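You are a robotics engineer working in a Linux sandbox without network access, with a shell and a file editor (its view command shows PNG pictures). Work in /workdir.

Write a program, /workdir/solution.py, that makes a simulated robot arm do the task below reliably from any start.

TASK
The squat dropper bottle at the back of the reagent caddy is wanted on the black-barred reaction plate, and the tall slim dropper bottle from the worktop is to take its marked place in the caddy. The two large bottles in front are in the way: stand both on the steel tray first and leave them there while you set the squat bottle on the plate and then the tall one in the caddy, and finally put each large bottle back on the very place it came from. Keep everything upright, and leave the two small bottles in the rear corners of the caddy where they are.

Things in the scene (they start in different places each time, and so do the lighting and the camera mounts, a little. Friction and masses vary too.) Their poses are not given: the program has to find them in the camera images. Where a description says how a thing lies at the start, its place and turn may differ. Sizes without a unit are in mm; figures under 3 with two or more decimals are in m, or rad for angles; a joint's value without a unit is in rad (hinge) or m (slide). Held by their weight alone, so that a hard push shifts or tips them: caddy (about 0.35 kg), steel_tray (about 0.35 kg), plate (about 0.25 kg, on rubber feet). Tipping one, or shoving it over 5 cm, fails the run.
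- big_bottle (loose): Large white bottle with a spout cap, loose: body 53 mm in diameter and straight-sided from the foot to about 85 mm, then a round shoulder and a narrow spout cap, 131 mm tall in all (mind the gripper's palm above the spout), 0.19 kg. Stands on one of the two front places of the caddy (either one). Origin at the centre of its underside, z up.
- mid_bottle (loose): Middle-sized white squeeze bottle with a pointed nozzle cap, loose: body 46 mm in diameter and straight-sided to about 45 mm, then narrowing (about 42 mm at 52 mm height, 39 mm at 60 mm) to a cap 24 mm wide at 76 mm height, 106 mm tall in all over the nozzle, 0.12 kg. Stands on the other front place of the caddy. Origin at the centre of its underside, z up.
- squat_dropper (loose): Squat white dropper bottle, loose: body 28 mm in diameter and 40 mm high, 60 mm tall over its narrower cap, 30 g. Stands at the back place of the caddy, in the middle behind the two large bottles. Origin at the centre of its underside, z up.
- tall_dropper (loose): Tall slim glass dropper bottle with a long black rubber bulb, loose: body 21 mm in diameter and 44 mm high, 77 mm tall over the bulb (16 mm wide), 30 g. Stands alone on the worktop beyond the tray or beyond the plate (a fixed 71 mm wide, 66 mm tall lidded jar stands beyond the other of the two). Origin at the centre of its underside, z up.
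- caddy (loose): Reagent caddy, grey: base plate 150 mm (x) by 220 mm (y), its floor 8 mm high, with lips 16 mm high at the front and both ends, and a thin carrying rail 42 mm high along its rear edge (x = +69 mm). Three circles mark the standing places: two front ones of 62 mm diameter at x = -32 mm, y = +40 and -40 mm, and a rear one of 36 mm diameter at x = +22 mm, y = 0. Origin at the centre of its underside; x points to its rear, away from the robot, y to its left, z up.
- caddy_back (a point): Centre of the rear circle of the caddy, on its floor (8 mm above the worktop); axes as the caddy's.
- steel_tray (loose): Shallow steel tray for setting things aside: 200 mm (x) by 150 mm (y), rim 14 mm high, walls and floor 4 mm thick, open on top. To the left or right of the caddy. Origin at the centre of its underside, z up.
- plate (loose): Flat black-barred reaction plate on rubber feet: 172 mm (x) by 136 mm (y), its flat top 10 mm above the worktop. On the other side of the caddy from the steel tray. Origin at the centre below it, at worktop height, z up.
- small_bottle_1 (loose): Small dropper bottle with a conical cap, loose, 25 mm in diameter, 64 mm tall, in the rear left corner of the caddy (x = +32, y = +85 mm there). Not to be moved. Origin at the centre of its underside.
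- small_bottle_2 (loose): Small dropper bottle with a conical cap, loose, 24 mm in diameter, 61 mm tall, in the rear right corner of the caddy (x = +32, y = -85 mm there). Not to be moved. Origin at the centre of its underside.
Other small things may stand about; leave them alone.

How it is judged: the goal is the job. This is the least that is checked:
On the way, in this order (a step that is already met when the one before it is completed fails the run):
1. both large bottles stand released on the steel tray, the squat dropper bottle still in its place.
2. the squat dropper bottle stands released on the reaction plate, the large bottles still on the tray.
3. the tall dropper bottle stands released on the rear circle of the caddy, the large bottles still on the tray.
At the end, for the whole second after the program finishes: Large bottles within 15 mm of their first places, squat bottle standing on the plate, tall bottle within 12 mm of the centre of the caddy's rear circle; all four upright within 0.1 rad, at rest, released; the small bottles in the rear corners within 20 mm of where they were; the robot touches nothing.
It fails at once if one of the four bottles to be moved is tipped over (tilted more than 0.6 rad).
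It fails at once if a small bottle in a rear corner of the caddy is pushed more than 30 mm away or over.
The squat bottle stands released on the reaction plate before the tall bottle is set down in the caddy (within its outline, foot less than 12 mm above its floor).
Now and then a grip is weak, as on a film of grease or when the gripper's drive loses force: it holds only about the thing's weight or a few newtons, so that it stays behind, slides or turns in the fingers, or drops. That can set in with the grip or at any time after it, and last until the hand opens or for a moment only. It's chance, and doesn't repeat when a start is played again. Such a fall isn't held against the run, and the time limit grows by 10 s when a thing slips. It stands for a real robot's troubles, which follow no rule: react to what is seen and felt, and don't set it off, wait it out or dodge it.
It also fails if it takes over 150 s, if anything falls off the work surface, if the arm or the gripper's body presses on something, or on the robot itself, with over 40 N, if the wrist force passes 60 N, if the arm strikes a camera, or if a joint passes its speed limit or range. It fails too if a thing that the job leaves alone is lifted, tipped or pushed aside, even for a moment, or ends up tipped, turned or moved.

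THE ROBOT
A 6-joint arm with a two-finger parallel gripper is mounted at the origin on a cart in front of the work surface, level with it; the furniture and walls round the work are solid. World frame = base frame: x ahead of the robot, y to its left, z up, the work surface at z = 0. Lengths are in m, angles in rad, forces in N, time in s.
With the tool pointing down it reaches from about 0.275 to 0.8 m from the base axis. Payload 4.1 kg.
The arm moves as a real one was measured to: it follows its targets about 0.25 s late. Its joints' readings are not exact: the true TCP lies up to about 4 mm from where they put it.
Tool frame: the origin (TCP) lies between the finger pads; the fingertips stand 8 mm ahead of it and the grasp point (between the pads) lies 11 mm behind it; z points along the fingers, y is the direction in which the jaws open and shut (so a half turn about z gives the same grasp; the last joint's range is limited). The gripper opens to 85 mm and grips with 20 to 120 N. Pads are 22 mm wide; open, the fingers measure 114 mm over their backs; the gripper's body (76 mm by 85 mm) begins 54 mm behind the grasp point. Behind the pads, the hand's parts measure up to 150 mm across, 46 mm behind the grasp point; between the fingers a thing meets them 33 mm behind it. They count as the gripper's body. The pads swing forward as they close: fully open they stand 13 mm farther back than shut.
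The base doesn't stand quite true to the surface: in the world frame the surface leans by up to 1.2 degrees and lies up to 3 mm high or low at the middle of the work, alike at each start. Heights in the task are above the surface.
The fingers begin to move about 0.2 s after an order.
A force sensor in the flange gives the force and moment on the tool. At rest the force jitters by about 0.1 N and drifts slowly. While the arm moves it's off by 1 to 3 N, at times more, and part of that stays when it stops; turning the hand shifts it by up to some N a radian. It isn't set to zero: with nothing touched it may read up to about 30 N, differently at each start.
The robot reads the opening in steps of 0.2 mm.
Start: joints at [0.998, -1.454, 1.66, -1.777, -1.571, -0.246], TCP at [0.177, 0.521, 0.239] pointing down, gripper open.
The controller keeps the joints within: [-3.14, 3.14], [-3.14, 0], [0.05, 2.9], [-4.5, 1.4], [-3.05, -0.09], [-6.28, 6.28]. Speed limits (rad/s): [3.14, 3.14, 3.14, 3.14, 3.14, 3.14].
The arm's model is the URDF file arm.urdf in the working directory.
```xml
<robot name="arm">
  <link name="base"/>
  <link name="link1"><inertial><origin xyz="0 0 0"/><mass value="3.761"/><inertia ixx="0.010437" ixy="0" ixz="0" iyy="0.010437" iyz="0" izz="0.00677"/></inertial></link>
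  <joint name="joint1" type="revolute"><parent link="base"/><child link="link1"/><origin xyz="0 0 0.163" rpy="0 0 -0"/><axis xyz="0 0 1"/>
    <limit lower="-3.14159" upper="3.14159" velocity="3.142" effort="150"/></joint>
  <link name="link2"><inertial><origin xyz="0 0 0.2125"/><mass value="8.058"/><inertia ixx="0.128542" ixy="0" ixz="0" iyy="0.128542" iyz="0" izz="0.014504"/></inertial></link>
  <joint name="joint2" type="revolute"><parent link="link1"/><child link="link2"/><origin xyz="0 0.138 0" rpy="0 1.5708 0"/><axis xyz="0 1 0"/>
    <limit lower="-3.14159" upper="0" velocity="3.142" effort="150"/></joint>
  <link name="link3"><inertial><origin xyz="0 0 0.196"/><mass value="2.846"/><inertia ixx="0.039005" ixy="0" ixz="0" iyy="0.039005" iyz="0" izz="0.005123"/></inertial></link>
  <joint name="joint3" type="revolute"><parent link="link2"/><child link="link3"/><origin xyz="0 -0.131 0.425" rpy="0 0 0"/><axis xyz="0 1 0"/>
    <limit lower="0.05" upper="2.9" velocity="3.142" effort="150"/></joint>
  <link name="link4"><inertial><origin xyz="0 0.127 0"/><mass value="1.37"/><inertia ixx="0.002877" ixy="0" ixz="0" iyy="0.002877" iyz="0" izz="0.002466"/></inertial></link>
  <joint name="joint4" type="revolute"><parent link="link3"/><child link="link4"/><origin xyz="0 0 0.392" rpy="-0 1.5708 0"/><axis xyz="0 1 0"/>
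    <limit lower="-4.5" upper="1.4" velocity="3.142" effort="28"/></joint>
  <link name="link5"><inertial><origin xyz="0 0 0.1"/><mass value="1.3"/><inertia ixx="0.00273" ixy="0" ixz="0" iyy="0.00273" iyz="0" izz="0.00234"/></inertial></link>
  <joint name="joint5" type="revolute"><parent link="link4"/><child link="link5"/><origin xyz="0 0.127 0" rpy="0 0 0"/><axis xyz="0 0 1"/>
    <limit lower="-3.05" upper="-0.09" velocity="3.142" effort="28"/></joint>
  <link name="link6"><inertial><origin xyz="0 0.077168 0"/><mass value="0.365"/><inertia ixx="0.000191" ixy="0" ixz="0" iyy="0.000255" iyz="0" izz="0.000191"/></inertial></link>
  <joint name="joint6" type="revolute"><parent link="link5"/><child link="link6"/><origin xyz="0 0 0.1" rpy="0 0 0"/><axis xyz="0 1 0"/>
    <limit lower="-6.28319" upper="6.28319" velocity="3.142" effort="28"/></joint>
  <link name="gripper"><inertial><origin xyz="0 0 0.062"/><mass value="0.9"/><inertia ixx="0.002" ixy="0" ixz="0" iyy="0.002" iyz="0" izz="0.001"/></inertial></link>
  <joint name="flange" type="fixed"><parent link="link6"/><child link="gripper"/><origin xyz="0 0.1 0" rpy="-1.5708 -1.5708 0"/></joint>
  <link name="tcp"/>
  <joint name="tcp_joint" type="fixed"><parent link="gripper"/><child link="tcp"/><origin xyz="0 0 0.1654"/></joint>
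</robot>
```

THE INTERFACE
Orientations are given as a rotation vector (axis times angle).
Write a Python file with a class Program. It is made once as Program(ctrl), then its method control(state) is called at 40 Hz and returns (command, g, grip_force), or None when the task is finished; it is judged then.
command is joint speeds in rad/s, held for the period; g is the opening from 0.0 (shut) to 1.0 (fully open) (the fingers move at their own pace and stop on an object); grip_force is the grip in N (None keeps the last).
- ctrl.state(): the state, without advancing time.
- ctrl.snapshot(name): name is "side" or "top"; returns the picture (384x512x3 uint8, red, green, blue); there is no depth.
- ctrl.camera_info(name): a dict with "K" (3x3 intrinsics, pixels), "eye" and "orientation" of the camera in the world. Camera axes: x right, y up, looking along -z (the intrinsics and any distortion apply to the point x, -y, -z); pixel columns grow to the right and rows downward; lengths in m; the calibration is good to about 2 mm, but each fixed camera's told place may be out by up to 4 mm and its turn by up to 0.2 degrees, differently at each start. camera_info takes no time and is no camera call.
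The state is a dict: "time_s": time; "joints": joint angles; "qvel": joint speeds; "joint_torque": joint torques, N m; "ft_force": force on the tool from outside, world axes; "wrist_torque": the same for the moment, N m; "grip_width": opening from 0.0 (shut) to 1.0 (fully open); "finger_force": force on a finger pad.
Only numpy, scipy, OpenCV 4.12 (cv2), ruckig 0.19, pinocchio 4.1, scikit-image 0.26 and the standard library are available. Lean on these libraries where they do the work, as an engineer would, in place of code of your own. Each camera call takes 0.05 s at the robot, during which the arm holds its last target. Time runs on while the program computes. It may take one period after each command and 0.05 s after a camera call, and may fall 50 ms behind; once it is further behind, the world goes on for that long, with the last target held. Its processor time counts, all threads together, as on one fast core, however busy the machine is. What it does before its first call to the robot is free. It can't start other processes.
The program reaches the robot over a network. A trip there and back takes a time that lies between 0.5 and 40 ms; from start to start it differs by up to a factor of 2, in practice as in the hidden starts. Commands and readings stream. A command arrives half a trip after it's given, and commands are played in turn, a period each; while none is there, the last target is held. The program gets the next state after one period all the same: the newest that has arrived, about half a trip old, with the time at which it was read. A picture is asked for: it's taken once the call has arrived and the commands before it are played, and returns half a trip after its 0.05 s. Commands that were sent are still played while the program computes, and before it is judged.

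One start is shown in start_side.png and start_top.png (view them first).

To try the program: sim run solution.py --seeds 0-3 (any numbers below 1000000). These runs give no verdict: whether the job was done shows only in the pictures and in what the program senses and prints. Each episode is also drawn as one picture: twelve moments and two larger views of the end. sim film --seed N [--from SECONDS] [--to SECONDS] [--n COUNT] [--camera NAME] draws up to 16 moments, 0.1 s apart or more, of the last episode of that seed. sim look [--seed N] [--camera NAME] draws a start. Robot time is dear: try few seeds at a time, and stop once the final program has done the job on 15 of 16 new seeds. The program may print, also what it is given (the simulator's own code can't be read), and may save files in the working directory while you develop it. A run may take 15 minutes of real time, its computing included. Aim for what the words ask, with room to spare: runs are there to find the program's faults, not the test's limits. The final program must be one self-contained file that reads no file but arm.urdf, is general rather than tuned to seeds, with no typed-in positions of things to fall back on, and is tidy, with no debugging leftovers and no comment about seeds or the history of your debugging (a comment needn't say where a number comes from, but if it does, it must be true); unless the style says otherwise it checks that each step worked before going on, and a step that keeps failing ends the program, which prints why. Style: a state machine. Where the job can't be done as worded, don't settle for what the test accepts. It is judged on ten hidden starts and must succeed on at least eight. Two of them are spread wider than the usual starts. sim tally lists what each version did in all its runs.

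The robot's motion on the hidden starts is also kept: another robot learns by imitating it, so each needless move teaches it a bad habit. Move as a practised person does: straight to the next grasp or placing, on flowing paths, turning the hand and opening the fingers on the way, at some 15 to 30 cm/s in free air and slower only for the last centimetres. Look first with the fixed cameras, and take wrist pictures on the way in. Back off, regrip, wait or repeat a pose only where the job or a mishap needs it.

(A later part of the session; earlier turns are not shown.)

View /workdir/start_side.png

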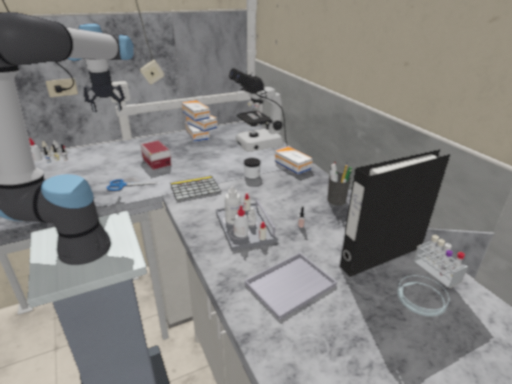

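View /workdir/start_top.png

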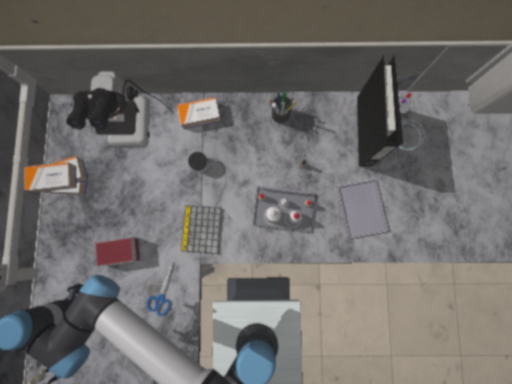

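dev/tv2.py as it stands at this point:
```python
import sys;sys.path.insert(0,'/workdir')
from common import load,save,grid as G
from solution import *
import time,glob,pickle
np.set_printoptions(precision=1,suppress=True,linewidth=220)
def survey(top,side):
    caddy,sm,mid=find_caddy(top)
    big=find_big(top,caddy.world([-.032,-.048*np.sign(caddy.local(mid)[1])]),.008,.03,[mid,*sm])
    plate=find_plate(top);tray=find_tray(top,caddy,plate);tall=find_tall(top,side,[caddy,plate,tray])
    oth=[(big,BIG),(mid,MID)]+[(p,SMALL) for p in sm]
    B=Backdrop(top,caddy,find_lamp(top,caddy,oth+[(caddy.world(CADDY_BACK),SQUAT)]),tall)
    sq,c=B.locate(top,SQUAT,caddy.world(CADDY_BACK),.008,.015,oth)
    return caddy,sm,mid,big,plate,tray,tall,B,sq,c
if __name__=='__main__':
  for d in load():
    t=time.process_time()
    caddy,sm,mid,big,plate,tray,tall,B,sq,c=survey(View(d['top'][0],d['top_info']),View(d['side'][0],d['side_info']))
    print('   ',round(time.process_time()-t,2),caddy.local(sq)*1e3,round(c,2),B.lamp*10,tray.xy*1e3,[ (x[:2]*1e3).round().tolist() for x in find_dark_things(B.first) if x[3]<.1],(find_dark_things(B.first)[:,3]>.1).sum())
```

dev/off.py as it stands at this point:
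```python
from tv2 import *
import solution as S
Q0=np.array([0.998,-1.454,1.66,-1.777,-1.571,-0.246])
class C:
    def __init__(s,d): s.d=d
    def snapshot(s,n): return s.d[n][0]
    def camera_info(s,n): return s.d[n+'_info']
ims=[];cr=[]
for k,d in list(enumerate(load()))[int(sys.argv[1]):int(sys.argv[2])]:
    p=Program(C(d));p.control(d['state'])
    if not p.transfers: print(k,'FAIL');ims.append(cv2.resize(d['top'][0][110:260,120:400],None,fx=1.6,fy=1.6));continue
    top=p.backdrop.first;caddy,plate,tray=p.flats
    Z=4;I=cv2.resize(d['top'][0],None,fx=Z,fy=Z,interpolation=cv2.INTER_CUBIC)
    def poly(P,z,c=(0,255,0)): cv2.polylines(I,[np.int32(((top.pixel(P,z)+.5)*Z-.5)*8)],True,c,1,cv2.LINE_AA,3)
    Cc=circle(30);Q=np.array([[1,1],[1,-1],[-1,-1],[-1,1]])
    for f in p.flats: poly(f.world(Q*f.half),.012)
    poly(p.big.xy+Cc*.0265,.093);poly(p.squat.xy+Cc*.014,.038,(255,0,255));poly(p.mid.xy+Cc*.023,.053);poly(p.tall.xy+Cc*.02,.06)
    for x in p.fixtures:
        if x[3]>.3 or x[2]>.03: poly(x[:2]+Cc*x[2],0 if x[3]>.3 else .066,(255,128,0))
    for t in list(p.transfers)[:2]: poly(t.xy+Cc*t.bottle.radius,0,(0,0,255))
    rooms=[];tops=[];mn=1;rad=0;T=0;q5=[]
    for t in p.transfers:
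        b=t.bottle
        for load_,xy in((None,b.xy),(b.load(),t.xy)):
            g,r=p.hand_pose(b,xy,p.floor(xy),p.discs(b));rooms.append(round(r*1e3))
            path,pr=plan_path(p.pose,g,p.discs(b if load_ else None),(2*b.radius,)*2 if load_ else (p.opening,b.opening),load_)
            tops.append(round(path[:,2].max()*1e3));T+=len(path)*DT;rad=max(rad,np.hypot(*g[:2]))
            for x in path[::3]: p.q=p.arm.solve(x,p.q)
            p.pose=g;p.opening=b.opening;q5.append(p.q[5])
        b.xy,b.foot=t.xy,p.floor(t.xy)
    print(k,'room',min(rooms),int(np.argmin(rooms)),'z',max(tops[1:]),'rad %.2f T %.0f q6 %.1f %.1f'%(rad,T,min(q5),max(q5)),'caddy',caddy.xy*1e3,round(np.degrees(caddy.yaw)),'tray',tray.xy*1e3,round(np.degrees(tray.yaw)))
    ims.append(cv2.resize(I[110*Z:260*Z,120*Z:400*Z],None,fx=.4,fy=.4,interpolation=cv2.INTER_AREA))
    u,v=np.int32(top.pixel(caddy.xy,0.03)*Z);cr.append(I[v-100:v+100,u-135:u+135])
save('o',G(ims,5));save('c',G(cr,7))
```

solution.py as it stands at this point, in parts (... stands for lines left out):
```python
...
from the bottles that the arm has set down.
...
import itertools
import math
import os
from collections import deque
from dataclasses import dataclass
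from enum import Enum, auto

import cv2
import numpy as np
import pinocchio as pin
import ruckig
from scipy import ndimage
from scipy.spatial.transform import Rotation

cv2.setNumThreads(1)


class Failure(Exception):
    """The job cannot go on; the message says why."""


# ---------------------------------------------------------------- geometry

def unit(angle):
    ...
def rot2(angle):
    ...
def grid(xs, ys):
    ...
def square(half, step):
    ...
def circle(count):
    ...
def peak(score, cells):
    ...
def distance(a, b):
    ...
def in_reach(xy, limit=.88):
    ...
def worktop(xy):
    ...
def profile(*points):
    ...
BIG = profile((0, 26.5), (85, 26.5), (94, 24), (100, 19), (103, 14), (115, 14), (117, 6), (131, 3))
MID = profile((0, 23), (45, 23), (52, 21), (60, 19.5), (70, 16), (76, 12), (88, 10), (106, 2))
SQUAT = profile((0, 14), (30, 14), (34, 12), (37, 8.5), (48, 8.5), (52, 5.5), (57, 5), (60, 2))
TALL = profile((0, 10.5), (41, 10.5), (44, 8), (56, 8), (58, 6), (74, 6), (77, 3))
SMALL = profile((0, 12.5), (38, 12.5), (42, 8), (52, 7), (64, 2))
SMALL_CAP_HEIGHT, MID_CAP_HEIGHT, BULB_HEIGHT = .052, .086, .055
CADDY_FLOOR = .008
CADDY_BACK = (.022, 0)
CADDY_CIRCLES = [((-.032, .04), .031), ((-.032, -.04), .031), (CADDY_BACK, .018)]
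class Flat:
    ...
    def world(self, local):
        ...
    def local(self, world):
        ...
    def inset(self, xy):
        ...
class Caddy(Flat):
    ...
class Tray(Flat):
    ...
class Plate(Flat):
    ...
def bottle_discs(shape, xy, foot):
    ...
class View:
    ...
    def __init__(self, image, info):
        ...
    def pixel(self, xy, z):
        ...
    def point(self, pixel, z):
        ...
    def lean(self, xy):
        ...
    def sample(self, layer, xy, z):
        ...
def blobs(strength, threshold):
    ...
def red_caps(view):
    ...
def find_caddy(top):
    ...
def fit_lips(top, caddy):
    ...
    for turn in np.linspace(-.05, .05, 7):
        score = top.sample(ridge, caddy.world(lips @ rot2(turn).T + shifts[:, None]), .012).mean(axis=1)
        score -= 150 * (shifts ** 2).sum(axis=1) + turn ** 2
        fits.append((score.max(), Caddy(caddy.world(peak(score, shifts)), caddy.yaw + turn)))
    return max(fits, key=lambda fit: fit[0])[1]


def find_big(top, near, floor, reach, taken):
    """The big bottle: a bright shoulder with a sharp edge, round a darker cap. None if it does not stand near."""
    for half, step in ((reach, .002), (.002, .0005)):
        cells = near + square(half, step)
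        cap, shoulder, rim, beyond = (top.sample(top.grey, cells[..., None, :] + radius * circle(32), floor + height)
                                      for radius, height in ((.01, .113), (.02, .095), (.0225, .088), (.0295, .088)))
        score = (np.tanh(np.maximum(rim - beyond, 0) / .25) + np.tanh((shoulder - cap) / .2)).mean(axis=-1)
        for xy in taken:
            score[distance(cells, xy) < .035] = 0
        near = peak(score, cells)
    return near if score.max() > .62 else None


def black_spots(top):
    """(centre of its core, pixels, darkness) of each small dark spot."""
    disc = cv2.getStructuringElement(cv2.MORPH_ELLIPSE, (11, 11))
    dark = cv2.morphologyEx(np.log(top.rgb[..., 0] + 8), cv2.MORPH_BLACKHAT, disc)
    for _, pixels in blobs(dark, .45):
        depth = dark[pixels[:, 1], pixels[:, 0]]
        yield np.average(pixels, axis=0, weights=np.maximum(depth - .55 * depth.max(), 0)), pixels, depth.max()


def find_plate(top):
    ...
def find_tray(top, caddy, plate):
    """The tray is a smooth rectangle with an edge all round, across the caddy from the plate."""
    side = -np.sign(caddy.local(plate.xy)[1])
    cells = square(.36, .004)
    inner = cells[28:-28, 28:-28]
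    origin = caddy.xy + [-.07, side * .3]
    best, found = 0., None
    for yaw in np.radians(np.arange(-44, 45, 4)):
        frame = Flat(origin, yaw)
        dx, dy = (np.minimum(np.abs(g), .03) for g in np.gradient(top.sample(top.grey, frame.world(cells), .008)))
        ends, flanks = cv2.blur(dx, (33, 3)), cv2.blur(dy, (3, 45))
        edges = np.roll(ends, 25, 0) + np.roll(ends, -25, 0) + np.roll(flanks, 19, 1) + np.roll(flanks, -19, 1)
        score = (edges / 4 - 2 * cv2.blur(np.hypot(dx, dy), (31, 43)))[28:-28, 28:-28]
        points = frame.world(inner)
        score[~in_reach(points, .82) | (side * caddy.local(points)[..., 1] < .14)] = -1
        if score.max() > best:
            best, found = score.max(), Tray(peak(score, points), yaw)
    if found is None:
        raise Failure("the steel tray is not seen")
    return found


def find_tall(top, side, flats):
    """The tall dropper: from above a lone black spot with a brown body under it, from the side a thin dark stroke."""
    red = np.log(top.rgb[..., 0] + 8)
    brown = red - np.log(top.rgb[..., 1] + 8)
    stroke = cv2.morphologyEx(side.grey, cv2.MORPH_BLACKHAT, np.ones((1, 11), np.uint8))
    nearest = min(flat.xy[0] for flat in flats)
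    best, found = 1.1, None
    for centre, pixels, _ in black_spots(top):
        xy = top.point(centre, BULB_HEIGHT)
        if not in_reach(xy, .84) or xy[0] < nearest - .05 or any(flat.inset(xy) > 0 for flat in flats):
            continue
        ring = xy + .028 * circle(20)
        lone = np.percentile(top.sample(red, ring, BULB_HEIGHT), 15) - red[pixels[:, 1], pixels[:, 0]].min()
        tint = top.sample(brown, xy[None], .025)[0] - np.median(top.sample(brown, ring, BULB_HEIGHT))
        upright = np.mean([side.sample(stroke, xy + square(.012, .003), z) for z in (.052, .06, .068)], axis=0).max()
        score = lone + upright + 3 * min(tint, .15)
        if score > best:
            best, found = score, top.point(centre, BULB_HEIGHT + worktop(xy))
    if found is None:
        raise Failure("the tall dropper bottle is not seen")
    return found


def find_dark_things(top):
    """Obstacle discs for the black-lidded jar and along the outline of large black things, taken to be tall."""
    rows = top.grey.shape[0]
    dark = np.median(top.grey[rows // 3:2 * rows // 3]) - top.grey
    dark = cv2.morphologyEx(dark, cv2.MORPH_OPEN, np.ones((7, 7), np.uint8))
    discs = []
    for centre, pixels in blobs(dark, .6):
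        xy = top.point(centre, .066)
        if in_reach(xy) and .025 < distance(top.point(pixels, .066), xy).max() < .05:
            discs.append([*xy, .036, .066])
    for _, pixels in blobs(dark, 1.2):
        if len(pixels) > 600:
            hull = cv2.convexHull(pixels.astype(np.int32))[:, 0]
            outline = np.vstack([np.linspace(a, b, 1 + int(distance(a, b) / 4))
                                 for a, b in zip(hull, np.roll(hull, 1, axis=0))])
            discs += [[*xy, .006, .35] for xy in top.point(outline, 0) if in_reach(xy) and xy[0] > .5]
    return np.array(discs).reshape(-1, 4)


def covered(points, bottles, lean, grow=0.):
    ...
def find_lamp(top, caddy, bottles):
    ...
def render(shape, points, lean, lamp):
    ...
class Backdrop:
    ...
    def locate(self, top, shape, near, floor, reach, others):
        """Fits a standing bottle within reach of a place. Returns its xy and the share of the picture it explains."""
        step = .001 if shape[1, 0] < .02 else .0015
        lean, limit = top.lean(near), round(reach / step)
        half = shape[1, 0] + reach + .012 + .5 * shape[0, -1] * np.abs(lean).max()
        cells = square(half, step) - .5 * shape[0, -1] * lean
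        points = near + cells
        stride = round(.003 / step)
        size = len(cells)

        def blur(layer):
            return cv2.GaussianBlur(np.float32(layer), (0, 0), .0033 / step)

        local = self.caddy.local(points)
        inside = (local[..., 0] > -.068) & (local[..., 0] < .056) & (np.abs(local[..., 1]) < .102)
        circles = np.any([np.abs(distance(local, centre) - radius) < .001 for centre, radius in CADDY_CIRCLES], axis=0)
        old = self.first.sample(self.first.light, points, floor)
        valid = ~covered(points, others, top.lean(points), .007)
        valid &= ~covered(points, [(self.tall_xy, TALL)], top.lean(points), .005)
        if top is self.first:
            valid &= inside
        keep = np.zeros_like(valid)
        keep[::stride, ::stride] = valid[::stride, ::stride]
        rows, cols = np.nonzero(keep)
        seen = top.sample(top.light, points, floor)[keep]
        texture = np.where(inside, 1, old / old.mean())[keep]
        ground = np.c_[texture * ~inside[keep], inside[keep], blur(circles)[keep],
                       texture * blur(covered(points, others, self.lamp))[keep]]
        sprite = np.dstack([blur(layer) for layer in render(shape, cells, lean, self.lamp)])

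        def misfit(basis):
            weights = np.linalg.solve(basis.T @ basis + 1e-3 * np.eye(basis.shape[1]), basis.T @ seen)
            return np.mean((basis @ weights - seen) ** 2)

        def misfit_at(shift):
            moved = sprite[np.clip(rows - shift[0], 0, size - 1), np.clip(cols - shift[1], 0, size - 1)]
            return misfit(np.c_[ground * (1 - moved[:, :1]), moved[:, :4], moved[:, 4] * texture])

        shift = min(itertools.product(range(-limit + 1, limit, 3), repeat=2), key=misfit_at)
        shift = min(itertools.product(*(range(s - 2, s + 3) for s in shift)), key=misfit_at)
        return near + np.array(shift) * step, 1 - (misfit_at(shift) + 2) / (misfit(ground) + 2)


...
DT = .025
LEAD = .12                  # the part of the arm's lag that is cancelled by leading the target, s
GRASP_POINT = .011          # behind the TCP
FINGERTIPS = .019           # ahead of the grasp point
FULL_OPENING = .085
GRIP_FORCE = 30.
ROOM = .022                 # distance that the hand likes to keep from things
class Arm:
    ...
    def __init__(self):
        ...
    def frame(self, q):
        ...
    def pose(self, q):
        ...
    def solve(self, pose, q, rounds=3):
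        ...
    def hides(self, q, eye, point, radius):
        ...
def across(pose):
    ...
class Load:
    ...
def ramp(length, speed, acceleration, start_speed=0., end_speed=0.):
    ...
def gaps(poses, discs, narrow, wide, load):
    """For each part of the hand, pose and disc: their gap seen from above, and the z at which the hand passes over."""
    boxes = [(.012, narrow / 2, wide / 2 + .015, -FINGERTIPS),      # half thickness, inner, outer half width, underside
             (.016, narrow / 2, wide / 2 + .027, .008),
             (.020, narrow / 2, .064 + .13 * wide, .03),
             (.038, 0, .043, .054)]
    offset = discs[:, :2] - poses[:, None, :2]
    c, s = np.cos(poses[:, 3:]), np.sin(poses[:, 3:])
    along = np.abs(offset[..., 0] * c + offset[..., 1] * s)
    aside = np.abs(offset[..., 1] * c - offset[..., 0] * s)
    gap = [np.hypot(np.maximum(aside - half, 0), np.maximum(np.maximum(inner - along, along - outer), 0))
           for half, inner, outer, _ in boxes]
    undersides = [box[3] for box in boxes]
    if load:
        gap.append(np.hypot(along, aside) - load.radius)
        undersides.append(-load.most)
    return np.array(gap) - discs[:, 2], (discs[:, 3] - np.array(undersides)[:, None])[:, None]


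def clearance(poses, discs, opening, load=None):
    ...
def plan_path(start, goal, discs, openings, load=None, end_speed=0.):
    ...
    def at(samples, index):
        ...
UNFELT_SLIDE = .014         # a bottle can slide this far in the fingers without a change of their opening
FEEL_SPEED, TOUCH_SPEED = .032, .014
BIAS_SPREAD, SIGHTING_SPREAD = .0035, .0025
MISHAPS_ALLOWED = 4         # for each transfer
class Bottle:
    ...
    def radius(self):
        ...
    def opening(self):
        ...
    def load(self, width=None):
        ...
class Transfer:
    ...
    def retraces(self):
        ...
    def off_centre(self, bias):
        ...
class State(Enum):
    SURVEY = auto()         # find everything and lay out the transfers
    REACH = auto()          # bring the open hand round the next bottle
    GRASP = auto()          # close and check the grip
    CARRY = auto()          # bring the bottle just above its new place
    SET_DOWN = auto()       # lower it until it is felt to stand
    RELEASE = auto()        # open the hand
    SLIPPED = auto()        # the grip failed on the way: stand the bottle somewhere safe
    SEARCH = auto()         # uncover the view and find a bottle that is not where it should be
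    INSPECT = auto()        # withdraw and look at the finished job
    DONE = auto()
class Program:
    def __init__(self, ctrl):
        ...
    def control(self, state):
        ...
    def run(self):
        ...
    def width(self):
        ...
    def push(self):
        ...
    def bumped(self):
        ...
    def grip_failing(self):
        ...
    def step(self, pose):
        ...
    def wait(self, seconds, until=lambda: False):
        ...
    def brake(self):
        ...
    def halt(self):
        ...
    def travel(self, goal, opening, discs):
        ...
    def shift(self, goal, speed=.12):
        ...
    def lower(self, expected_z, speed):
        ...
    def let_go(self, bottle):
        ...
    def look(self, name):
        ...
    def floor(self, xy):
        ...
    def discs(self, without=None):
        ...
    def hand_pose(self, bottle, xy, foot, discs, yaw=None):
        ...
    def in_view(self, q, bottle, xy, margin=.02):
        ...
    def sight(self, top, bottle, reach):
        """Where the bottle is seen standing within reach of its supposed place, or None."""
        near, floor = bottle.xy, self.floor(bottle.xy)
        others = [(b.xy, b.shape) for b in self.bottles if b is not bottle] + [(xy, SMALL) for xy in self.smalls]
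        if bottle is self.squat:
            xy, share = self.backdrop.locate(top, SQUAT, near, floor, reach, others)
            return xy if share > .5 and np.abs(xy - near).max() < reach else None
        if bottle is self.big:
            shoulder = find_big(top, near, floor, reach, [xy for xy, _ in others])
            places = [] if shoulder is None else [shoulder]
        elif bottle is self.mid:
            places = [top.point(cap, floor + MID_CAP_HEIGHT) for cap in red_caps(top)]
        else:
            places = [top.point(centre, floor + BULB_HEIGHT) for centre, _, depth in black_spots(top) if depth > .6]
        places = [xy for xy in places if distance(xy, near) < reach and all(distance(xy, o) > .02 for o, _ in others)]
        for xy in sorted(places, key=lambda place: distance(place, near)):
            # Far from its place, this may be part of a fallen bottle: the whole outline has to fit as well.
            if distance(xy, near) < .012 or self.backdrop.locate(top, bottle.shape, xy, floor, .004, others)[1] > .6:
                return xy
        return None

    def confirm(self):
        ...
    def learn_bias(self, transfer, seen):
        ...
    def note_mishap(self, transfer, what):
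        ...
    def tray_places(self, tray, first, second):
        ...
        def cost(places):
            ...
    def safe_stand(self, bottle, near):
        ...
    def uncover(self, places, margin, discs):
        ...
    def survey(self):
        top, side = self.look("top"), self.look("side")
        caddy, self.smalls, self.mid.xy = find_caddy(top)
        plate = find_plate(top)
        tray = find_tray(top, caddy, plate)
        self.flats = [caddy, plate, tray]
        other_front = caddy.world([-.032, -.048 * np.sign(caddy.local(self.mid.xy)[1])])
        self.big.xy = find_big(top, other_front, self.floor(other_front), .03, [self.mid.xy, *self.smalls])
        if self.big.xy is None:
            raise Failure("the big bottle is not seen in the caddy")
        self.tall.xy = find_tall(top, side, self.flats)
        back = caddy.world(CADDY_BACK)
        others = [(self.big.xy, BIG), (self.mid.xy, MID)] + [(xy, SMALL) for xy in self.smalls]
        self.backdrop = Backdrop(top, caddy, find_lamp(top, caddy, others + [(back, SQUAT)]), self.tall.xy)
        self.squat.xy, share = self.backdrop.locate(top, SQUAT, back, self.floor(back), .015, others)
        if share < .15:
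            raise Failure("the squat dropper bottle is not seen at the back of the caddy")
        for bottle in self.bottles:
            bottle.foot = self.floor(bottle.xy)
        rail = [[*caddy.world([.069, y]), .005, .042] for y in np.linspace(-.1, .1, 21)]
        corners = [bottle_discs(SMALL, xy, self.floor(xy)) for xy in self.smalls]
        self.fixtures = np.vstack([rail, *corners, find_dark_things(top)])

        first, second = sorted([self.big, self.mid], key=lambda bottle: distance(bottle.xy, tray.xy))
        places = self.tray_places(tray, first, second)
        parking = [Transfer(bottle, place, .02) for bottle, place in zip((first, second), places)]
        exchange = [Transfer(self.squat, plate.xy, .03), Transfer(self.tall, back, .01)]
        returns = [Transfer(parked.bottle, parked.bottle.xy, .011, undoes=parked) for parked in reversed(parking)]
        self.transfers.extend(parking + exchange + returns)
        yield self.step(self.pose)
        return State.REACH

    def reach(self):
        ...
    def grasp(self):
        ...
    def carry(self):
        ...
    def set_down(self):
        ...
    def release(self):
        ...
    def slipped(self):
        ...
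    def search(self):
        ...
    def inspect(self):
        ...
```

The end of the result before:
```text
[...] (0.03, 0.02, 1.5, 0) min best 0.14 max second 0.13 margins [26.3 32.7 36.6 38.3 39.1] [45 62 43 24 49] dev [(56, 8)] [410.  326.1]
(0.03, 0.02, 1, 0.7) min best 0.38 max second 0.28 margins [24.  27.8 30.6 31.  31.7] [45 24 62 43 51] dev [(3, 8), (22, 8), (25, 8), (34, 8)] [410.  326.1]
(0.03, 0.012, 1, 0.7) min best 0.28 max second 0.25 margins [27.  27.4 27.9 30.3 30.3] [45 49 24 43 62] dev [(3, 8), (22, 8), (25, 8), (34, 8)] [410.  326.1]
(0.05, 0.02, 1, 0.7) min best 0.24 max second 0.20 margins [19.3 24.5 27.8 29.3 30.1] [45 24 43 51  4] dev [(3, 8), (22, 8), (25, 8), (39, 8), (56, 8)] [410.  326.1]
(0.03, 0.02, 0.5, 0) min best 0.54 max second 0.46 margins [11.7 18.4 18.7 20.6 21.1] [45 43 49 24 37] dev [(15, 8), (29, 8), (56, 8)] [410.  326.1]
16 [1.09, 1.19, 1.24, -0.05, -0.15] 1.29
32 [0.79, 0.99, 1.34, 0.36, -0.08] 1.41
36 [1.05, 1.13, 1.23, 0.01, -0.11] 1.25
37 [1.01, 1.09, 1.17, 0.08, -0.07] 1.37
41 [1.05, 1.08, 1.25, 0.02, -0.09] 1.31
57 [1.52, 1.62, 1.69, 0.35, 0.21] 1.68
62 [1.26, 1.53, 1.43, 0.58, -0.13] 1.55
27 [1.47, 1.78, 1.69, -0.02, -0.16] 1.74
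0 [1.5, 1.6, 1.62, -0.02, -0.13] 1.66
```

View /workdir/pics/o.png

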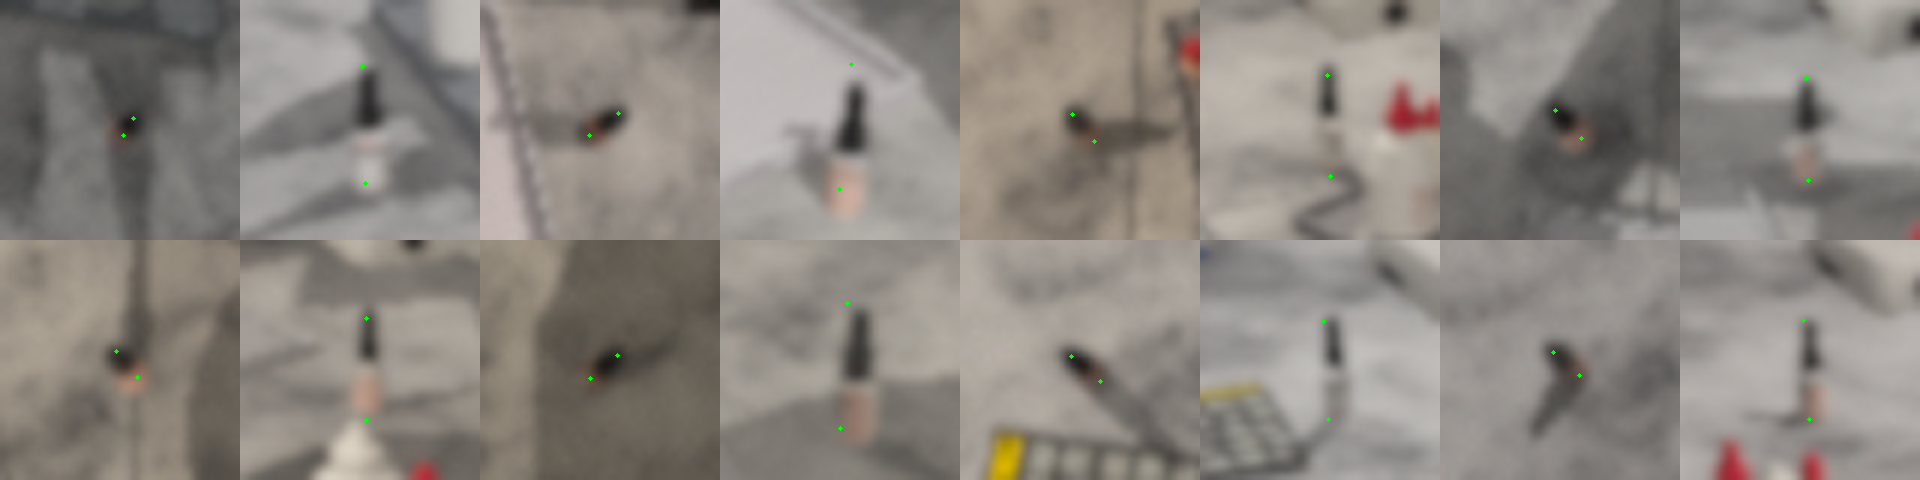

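```bash
cd /workdir; python3 - <<'E'
s=open('solution.py').read()
def rep(a,b,n=1):
    global s
    assert s.count(a)==n,(a,s.count(a)); s=s.replace(a,b)
def between(a,b,new):
    global s
    i=s.index(a);j=s.index(b,i); s=s[:i]+new+s[j:]
rep("best, found = 0., None","best, found = -.008, None")
rep("    nearest = min(flat.xy[0] for flat in flats)\n","");rep(" or xy[0] < nearest - .05","")
rep("best, found = 1.1, None","best, found = 1., None")
rep("        if score > best:\n            best, found = score, top.point(centre, BULB","        SC.append(score) #DEV\n        if score > best:\n            best, found = score, top.point(centre, BULB")
rep("cv2.setNumThreads(1)\n","cv2.setNumThreads(1)\nSC=[] #DEV\n")
between('def find_big(','def black_spots','''def find_big(top, near, floor, reach, taken, on_caddy):
    """The big bottle, by the sharp outer edge of its bright shoulder. None if it does not stand near.

    Off the grey caddy the ground may be as bright as the shoulder, so the darker cap inside it counts as well.
    """
    for half, step in ((reach, .002), (.002, .0005)):
        cells = near + square(half, step)
        cap, shoulder, rim, beyond = (top.sample(top.grey, cells[..., None, :] + radius * circle(32), floor + height)
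                                      for radius, height in ((.01, .113), (.02, .095), (.0225, .088), (.0295, .088)))
        edge = np.tanh((rim - beyond) / .25)
        score = (1.5 * edge if on_caddy else np.maximum(edge, 0) + np.tanh((shoulder - cap) / .2)).mean(axis=-1)
        for xy in taken:
            score[distance(cells, xy) < .035] = 0
        near = peak(score, cells)
    SC.append(score.max()) #DEV
    return near if score.max() > .6 else None


''')
rep("[self.mid.xy, *self.smalls])","[self.mid.xy, *self.smalls], True)")
rep("shoulder = find_big(top, near, floor, reach, [xy for xy, _ in others])","on_caddy = self.backdrop.caddy.inset(near) > 0\n            shoulder = find_big(top, near, floor, reach, [xy for xy, _ in others], on_caddy)")
rep("blobs(dark, 1.2)","blobs(dark, .62 * np.percentile(dark[:2 * rows // 3], 99))")
rep('''             (.020, narrow / 2, .064 + .13 * wide, .03),
''','''             (.020, narrow / 2, wide / 2 + .033, .028),
             (.020, narrow / 2, .075, .046),
''')
rep('''            weights = np.linalg.solve(basis.T @ basis + 1e-3 * np.eye(basis.shape[1]), basis.T @ seen)
            return np.mean((basis @ weights - seen) ** 2)
''','''            return optimize.nnls(basis, seen)[1] ** 2 / len(seen)
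''')
rep("from scipy import ndimage","from scipy import ndimage, optimize")
rep("texture * blur(covered(points, others, self.lamp))[keep]]","-texture * blur(covered(points, others, self.lamp))[keep]]")
rep("moved[:, :4], moved[:, 4] * texture])","moved[:, :4], tone * moved[:, 1], -moved[:, 4] * texture])")
rep("moved[:, :4], tone * moved[:, 1], ","moved[:, :4], -moved[:, 1], ")
open('solution.py','w').write(s)
s=open('dev/tv2.py').read();rep("[mid,*sm])","[mid,*sm],True)");open('dev/tv2.py','w').write(s)
s=open('dev/ev.py').read();rep(".02,[])",".02,[],True)");open('dev/ev.py','w').write(s)
s=open('dev/off.py').read();rep("    p=Program(C(d));p.control(d['state'])","    S.SC.clear();t0=time.process_time();p=Program(C(d));p.control(d['state']);print('%.2fs big %.2f tall'%(time.process_time()-t0,S.SC[0]),np.sort(S.SC[1:])[::-1][:2]*10,'bind',(p.fixtures[:,3]>.3).sum(),'sq',p.flats[0].local(p.squat.xy)*1e3,end=' ')")
rep(",'caddy',caddy.xy*1e3,round(np.degrees(caddy.yaw)),'tray',tray.xy*1e3,round(np.degrees(tray.yaw))","");rep("G(cr,7)","G(cr,8)")
open('dev/off.py','w').write(s)
E
cd dev; python3 off.py 0 64
```

View /workdir/pics/c.png

```text
0.24s big 1.32 tall [21.7  6.7] bind 19 sq [18.5 -7. ] 0 room 10 4 z 183 rad 0.72 T 27 q6 -1.0 1.0
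0.19s big 1.33 tall [24.9  8.7] bind 20 sq [19.8 -0.5] 1 room 13 4 z 176 rad 0.67 T 29 q6 -4.0 -1.9
0.19s big 1.08 tall [23.6  7.5] bind 16 sq [11.9 -3.7] 2 room 14 4 z 176 rad 0.70 T 28 q6 -1.4 0.6
0.19s big 1.19 tall [23.   8.5] bind 18 sq [21.6  2. ] 3 room 12 11 z 195 rad 0.69 T 25 q6 -3.5 -1.5
0.19s big 1.28 tall [24.6  9.3] bind 20 sq [24.2 -0.5] 4 room 12 4 z 183 rad 0.67 T 26 q6 -2.0 0.6
0.19s big 1.26 tall [24.2  8.2] bind 20 sq [23.6  3.2] 5 room 9 4 z 181 rad 0.72 T 32 q6 -3.8 -1.2
0.18s big 1.13 tall [24.6  4.6] bind 17 sq [19.6 -9.2] 6 room 10 4 z 181 rad 0.71 T 28 q6 -1.4 0.5
0.20s big 1.31 tall [25.2 10.4] bind 18 sq [21.9  1. ] 7 room 13 4 z 195 rad 0.67 T 27 q6 -2.1 0.7
0.18s big 1.28 tall [14.9  5.3] bind 17 sq [22.8  1.2] 8 room 12 4 z 182 rad 0.64 T 27 q6 -1.7 1.5
0.19s big 1.14 tall [18.4 10.3] bind 17 sq [22.7 -2.1] 9 room 11 4 z 180 rad 0.65 T 30 q6 -1.9 0.1
0.19s big 1.03 tall [25.   7.9] bind 17 sq [23.3  2.9] 10 room 14 4 z 181 rad 0.71 T 31 q6 -2.2 0.2
0.18s big 1.35 tall [22.   6.4] bind 21 sq [21.6  6.1] 11 room 9 4 z 181 rad 0.70 T 34 q6 -1.9 1.3
0.19s big 1.34 tall [26.   8.5] bind 17 sq [25.8  1.7] 12 room 12 11 z 183 rad 0.71 T 28 q6 -3.7 -1.6
0.17s big 1.34 tall [23.2 10.6] bind 20 sq [28.7  2.8] 13 room 8 4 z 182 rad 0.70 T 27 q6 -1.9 1.2
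0.17s big 1.22 tall [19.8  5.7] bind 19 sq [26.8  1.6] 14 room 10 4 z 195 rad 0.72 T 25 q6 -3.4 -1.5
0.18s big 1.19 tall [22.9  4.9] bind 18 sq [22.1  4.1] 15 room 11 4 z 181 rad 0.69 T 25 q6 -1.5 1.6
0.18s big 1.15 tall [18.3 11.4] bind 20 sq [19.2 -2.3] 16 room 12 4 z 182 rad 0.68 T 28 q6 -2.0 0.8
0.18s big 1.36 tall [23.4  7.6] bind 18 sq [22. -0.] 17 room 14 4 z 183 rad 0.72 T 30 q6 -4.0 -1.7
0.18s big 1.34 tall [30.2  7.1] bind 19 sq [20.8 -0.8] 18 room 12 4 z 194 rad 0.67 T 27 q6 -2.2 0.9
0.18s big 1.29 tall [17.3  6.6] bind 74 sq [24.4 -1.5] 19 room -6 4 z 418 rad 0.71 T 40 q6 -0.9 0.7
0.18s big 1.27 tall [22.1  5.5] bind 18 sq [19.7  1.6] 20 room 10 4 z 189 rad 0.70 T 32 q6 -1.6 0.7
0.19s big 1.20 tall [25.  8.] bind 20 sq [24.  1.] 21 room 14 4 z 176 rad 0.71 T 29 q6 -2.2 0.4
0.18s big 1.35 tall [20.8  6.4] bind 17 sq [18. -0.] 22 room 14 4 z 181 rad 0.66 T 30 q6 -4.1 -1.5
0.20s big 1.20 tall [26.2 11.1] bind 18 sq [24.  -0.2] 23 room 14 4 z 185 rad 0.69 T 31 q6 -2.6 -0.0
0.18s big 1.27 tall [28.6  7.3] bind 17 sq [22.4 -6. ] 24 room 7 4 z 185 rad 0.66 T 34 q6 -2.4 -0.1
0.18s big 1.32 tall [22.9  9. ] bind 18 sq [25.  4.] 25 room 14 4 z 182 rad 0.69 T 29 q6 -1.9 0.3
0.19s big 1.28 tall [27.1  9.3] bind 17 sq [20.9  0.9] 26 room 12 4 z 179 rad 0.68 T 28 q6 -1.8 0.4
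0.18s big 1.27 tall [19.9  7.1] bind 18 sq [14.8 -2.5] 27 room 13 4 z 181 rad 0.68 T 33 q6 -2.0 1.0
0.18s big 1.36 tall [24.4  6. ] bind 17 sq [21.  -0.2] 28 room 13 4 z 180 rad 0.71 T 31 q6 -1.6 0.5
0.19s big 1.19 tall [28.1  8.4] bind 20 sq [24.4  3.8] 29 room 10 4 z 180 rad 0.69 T 29 q6 -1.9 0.1
0.18s big 1.12 tall [21.9  5.2] bind 15 sq [24.2  2.9] 30 room 12 4 z 176 rad 0.63 T 26 q6 -4.2 -2.0
0.19s big 1.31 tall [23.4 10. ] bind 19 sq [23.1  6.9] 31 room 7 4 z 177 rad 0.66 T 25 q6 -2.2 -0.2
0.18s big 1.29 tall [21.3  5.5] bind 18 sq [24.4  1.5] 32 room 10 4 z 183 rad 0.70 T 32 q6 -4.4 -1.9
0.18s big 1.26 tall [22.1  7.5] bind 18 sq [ 21.8 -10. ] 33 room 9 4 z 182 rad 0.67 T 33 q6 -2.7 0.2
0.20s big 1.39 tall [26.   9.3] bind 18 sq [18.2 -9.6] 34 room 10 4 z 183 rad 0.63 T 31 q6 -3.9 -1.5
0.18s big 1.17 tall [26.6  7.1] bind 19 sq [22.8  1.2] 35 room 14 4 z 182 rad 0.68 T 29 q6 -3.7 -1.2
0.18s big 1.31 tall [19.7  5.8] bind 16 sq [20.  -0.9] 36 room 11 11 z 182 rad 0.66 T 29 q6 -4.2 -1.9
0.18s big 1.28 tall [19.1  5.2] bind 20 sq [21.2 -1.1] 37 room 12 4 z 182 rad 0.60 T 27 q6 -1.6 0.4
0.20s big 1.15 tall [23.6  5.9] bind 19 sq [21.1  1.1] 38 room 13 4 z 182 rad 0.70 T 30 q6 -1.8 0.3
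0.18s big 1.25 tall [24.5  8.7] bind 18 sq [21.5  4. ] 39 room 13 4 z 182 rad 0.69 T 31 q6 -2.2 0.5
0.18s big 1.21 tall [23.2  7.8] bind 19 sq [19.2  1.4] 40 room 12 4 z 195 rad 0.69 T 30 q6 -4.8 -1.1
0.20s big 1.21 tall [21.   6.7] bind 28 sq [22.6 -3.9] 41 room -6 3 z 460 rad 0.69 T 44 q6 -2.1 0.5
0.18s big 1.31 tall [27.3  6.5] bind 17 sq [23.5 -2.4] 42 room 9 4 z 179 rad 0.71 T 26 q6 -2.1 -0.3
0.19s big 1.11 tall [23.   5.9] bind 18 sq [23.2 -4.3] 43 room 11 4 z 182 rad 0.68 T 28 q6 -4.3 -1.4
0.20s big 1.28 tall [22.6  8.1] bind 17 sq [22.7  3.9] 44 room 8 4 z 177 rad 0.69 T 27 q6 -3.9 -2.0
0.19s big 1.37 tall [24.3 10. ] bind 18 sq [21. -1.] 45 room 11 4 z 181 rad 0.68 T 33 q6 -2.0 0.3
0.20s big 1.19 tall [26.1 10.7] bind 19 sq [22.9  3. ] 46 room 9 4 z 181 rad 0.64 T 27 q6 -1.8 1.4
0.19s big 1.20 tall [26.5  8.8] bind 18 sq [21.6  2. ] 47 room 14 4 z 182 rad 0.68 T 30 q6 -1.7 1.4
0.17s big 1.30 tall [25.7  3.7] bind 19 sq [23.9 -4. ] 48 room 12 4 z 177 rad 0.71 T 30 q6 -3.8 -1.9
0.18s big 1.38 tall [24.9  7.8] bind 16 sq [17.3 -3.1] 49 room 10 4 z 183 rad 0.71 T 25 q6 -1.9 -0.1
0.18s big 1.24 tall [18.3  7.9] bind 18 sq [22.2  1. ] 50 room 10 4 z 182 rad 0.69 T 27 q6 -1.7 1.4
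0.17s big 1.34 tall [28.1  7.5] bind 18 sq [20.4 -3.8] 51 room 9 4 z 181 rad 0.70 T 34 q6 -2.1 0.2
0.19s big 1.05 tall [23.2  8.5] bind 17 sq [24.1 -1.9] 52 room 14 4 z 182 rad 0.62 T 25 q6 -3.8 -1.7
0.19s big 1.33 tall [22.7  7.6] bind 19 sq [26.1  1.8] 53 room 11 4 z 189 rad 0.69 T 35 q6 -4.1 -1.4
0.17s big 1.14 tall [18.5  3.9] bind 19 sq [22.8 -1.2] 54 room 14 4 z 182 rad 0.67 T 27 q6 -4.1 -2.0
0.17s big 1.31 tall [26.6  6.1] bind 17 sq [20.1  3.7] 55 room 14 4 z 183 rad 0.70 T 27 q6 -2.0 1.5
0.18s big 1.34 tall [20.8  5.8] bind 18 sq [24.5  3.4] 56 room 11 4 z 180 rad 0.71 T 33 q6 -1.7 0.5
0.17s big 1.27 tall [21.8  7. ] bind 18 sq [25.1 15.8] 57 room 7 4 z 175 rad 0.65 T 33 q6 -2.1 0.1
0.18s big 1.31 tall [20.1  6.3] bind 19 sq [25.7 -1.9] 58 room 10 4 z 180 rad 0.67 T 30 q6 -1.8 0.0
0.18s big 1.35 tall [22.5  4.6] bind 16 sq [21.1  1.1] 59 room 14 4 z 185 rad 0.69 T 35 q6 -4.2 -1.8
0.20s big 1.25 tall [23.2  8.7] bind 18 sq [21.1  5.9] 60 room 12 4 z 175 rad 0.65 T 30 q6 -4.0 -1.7
0.18s big 1.17 tall [23.3  4.7] bind 20 sq [22.6 -2.9] 61 room 10 4 z 176 rad 0.69 T 29 q6 -2.1 0.3
0.18s big 1.11 tall [17.5 11.1] bind 18 sq [23.2 -2.9] 62 room 13 4 z 175 rad 0.68 T 29 q6 -4.2 -1.8
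0.19s big 1.29 tall [23.   7.1] bind 19 sq [23.9 -4. ] 63 room 14 4 z 180 rad 0.70 T 28 q6 -1.8 1.3
```

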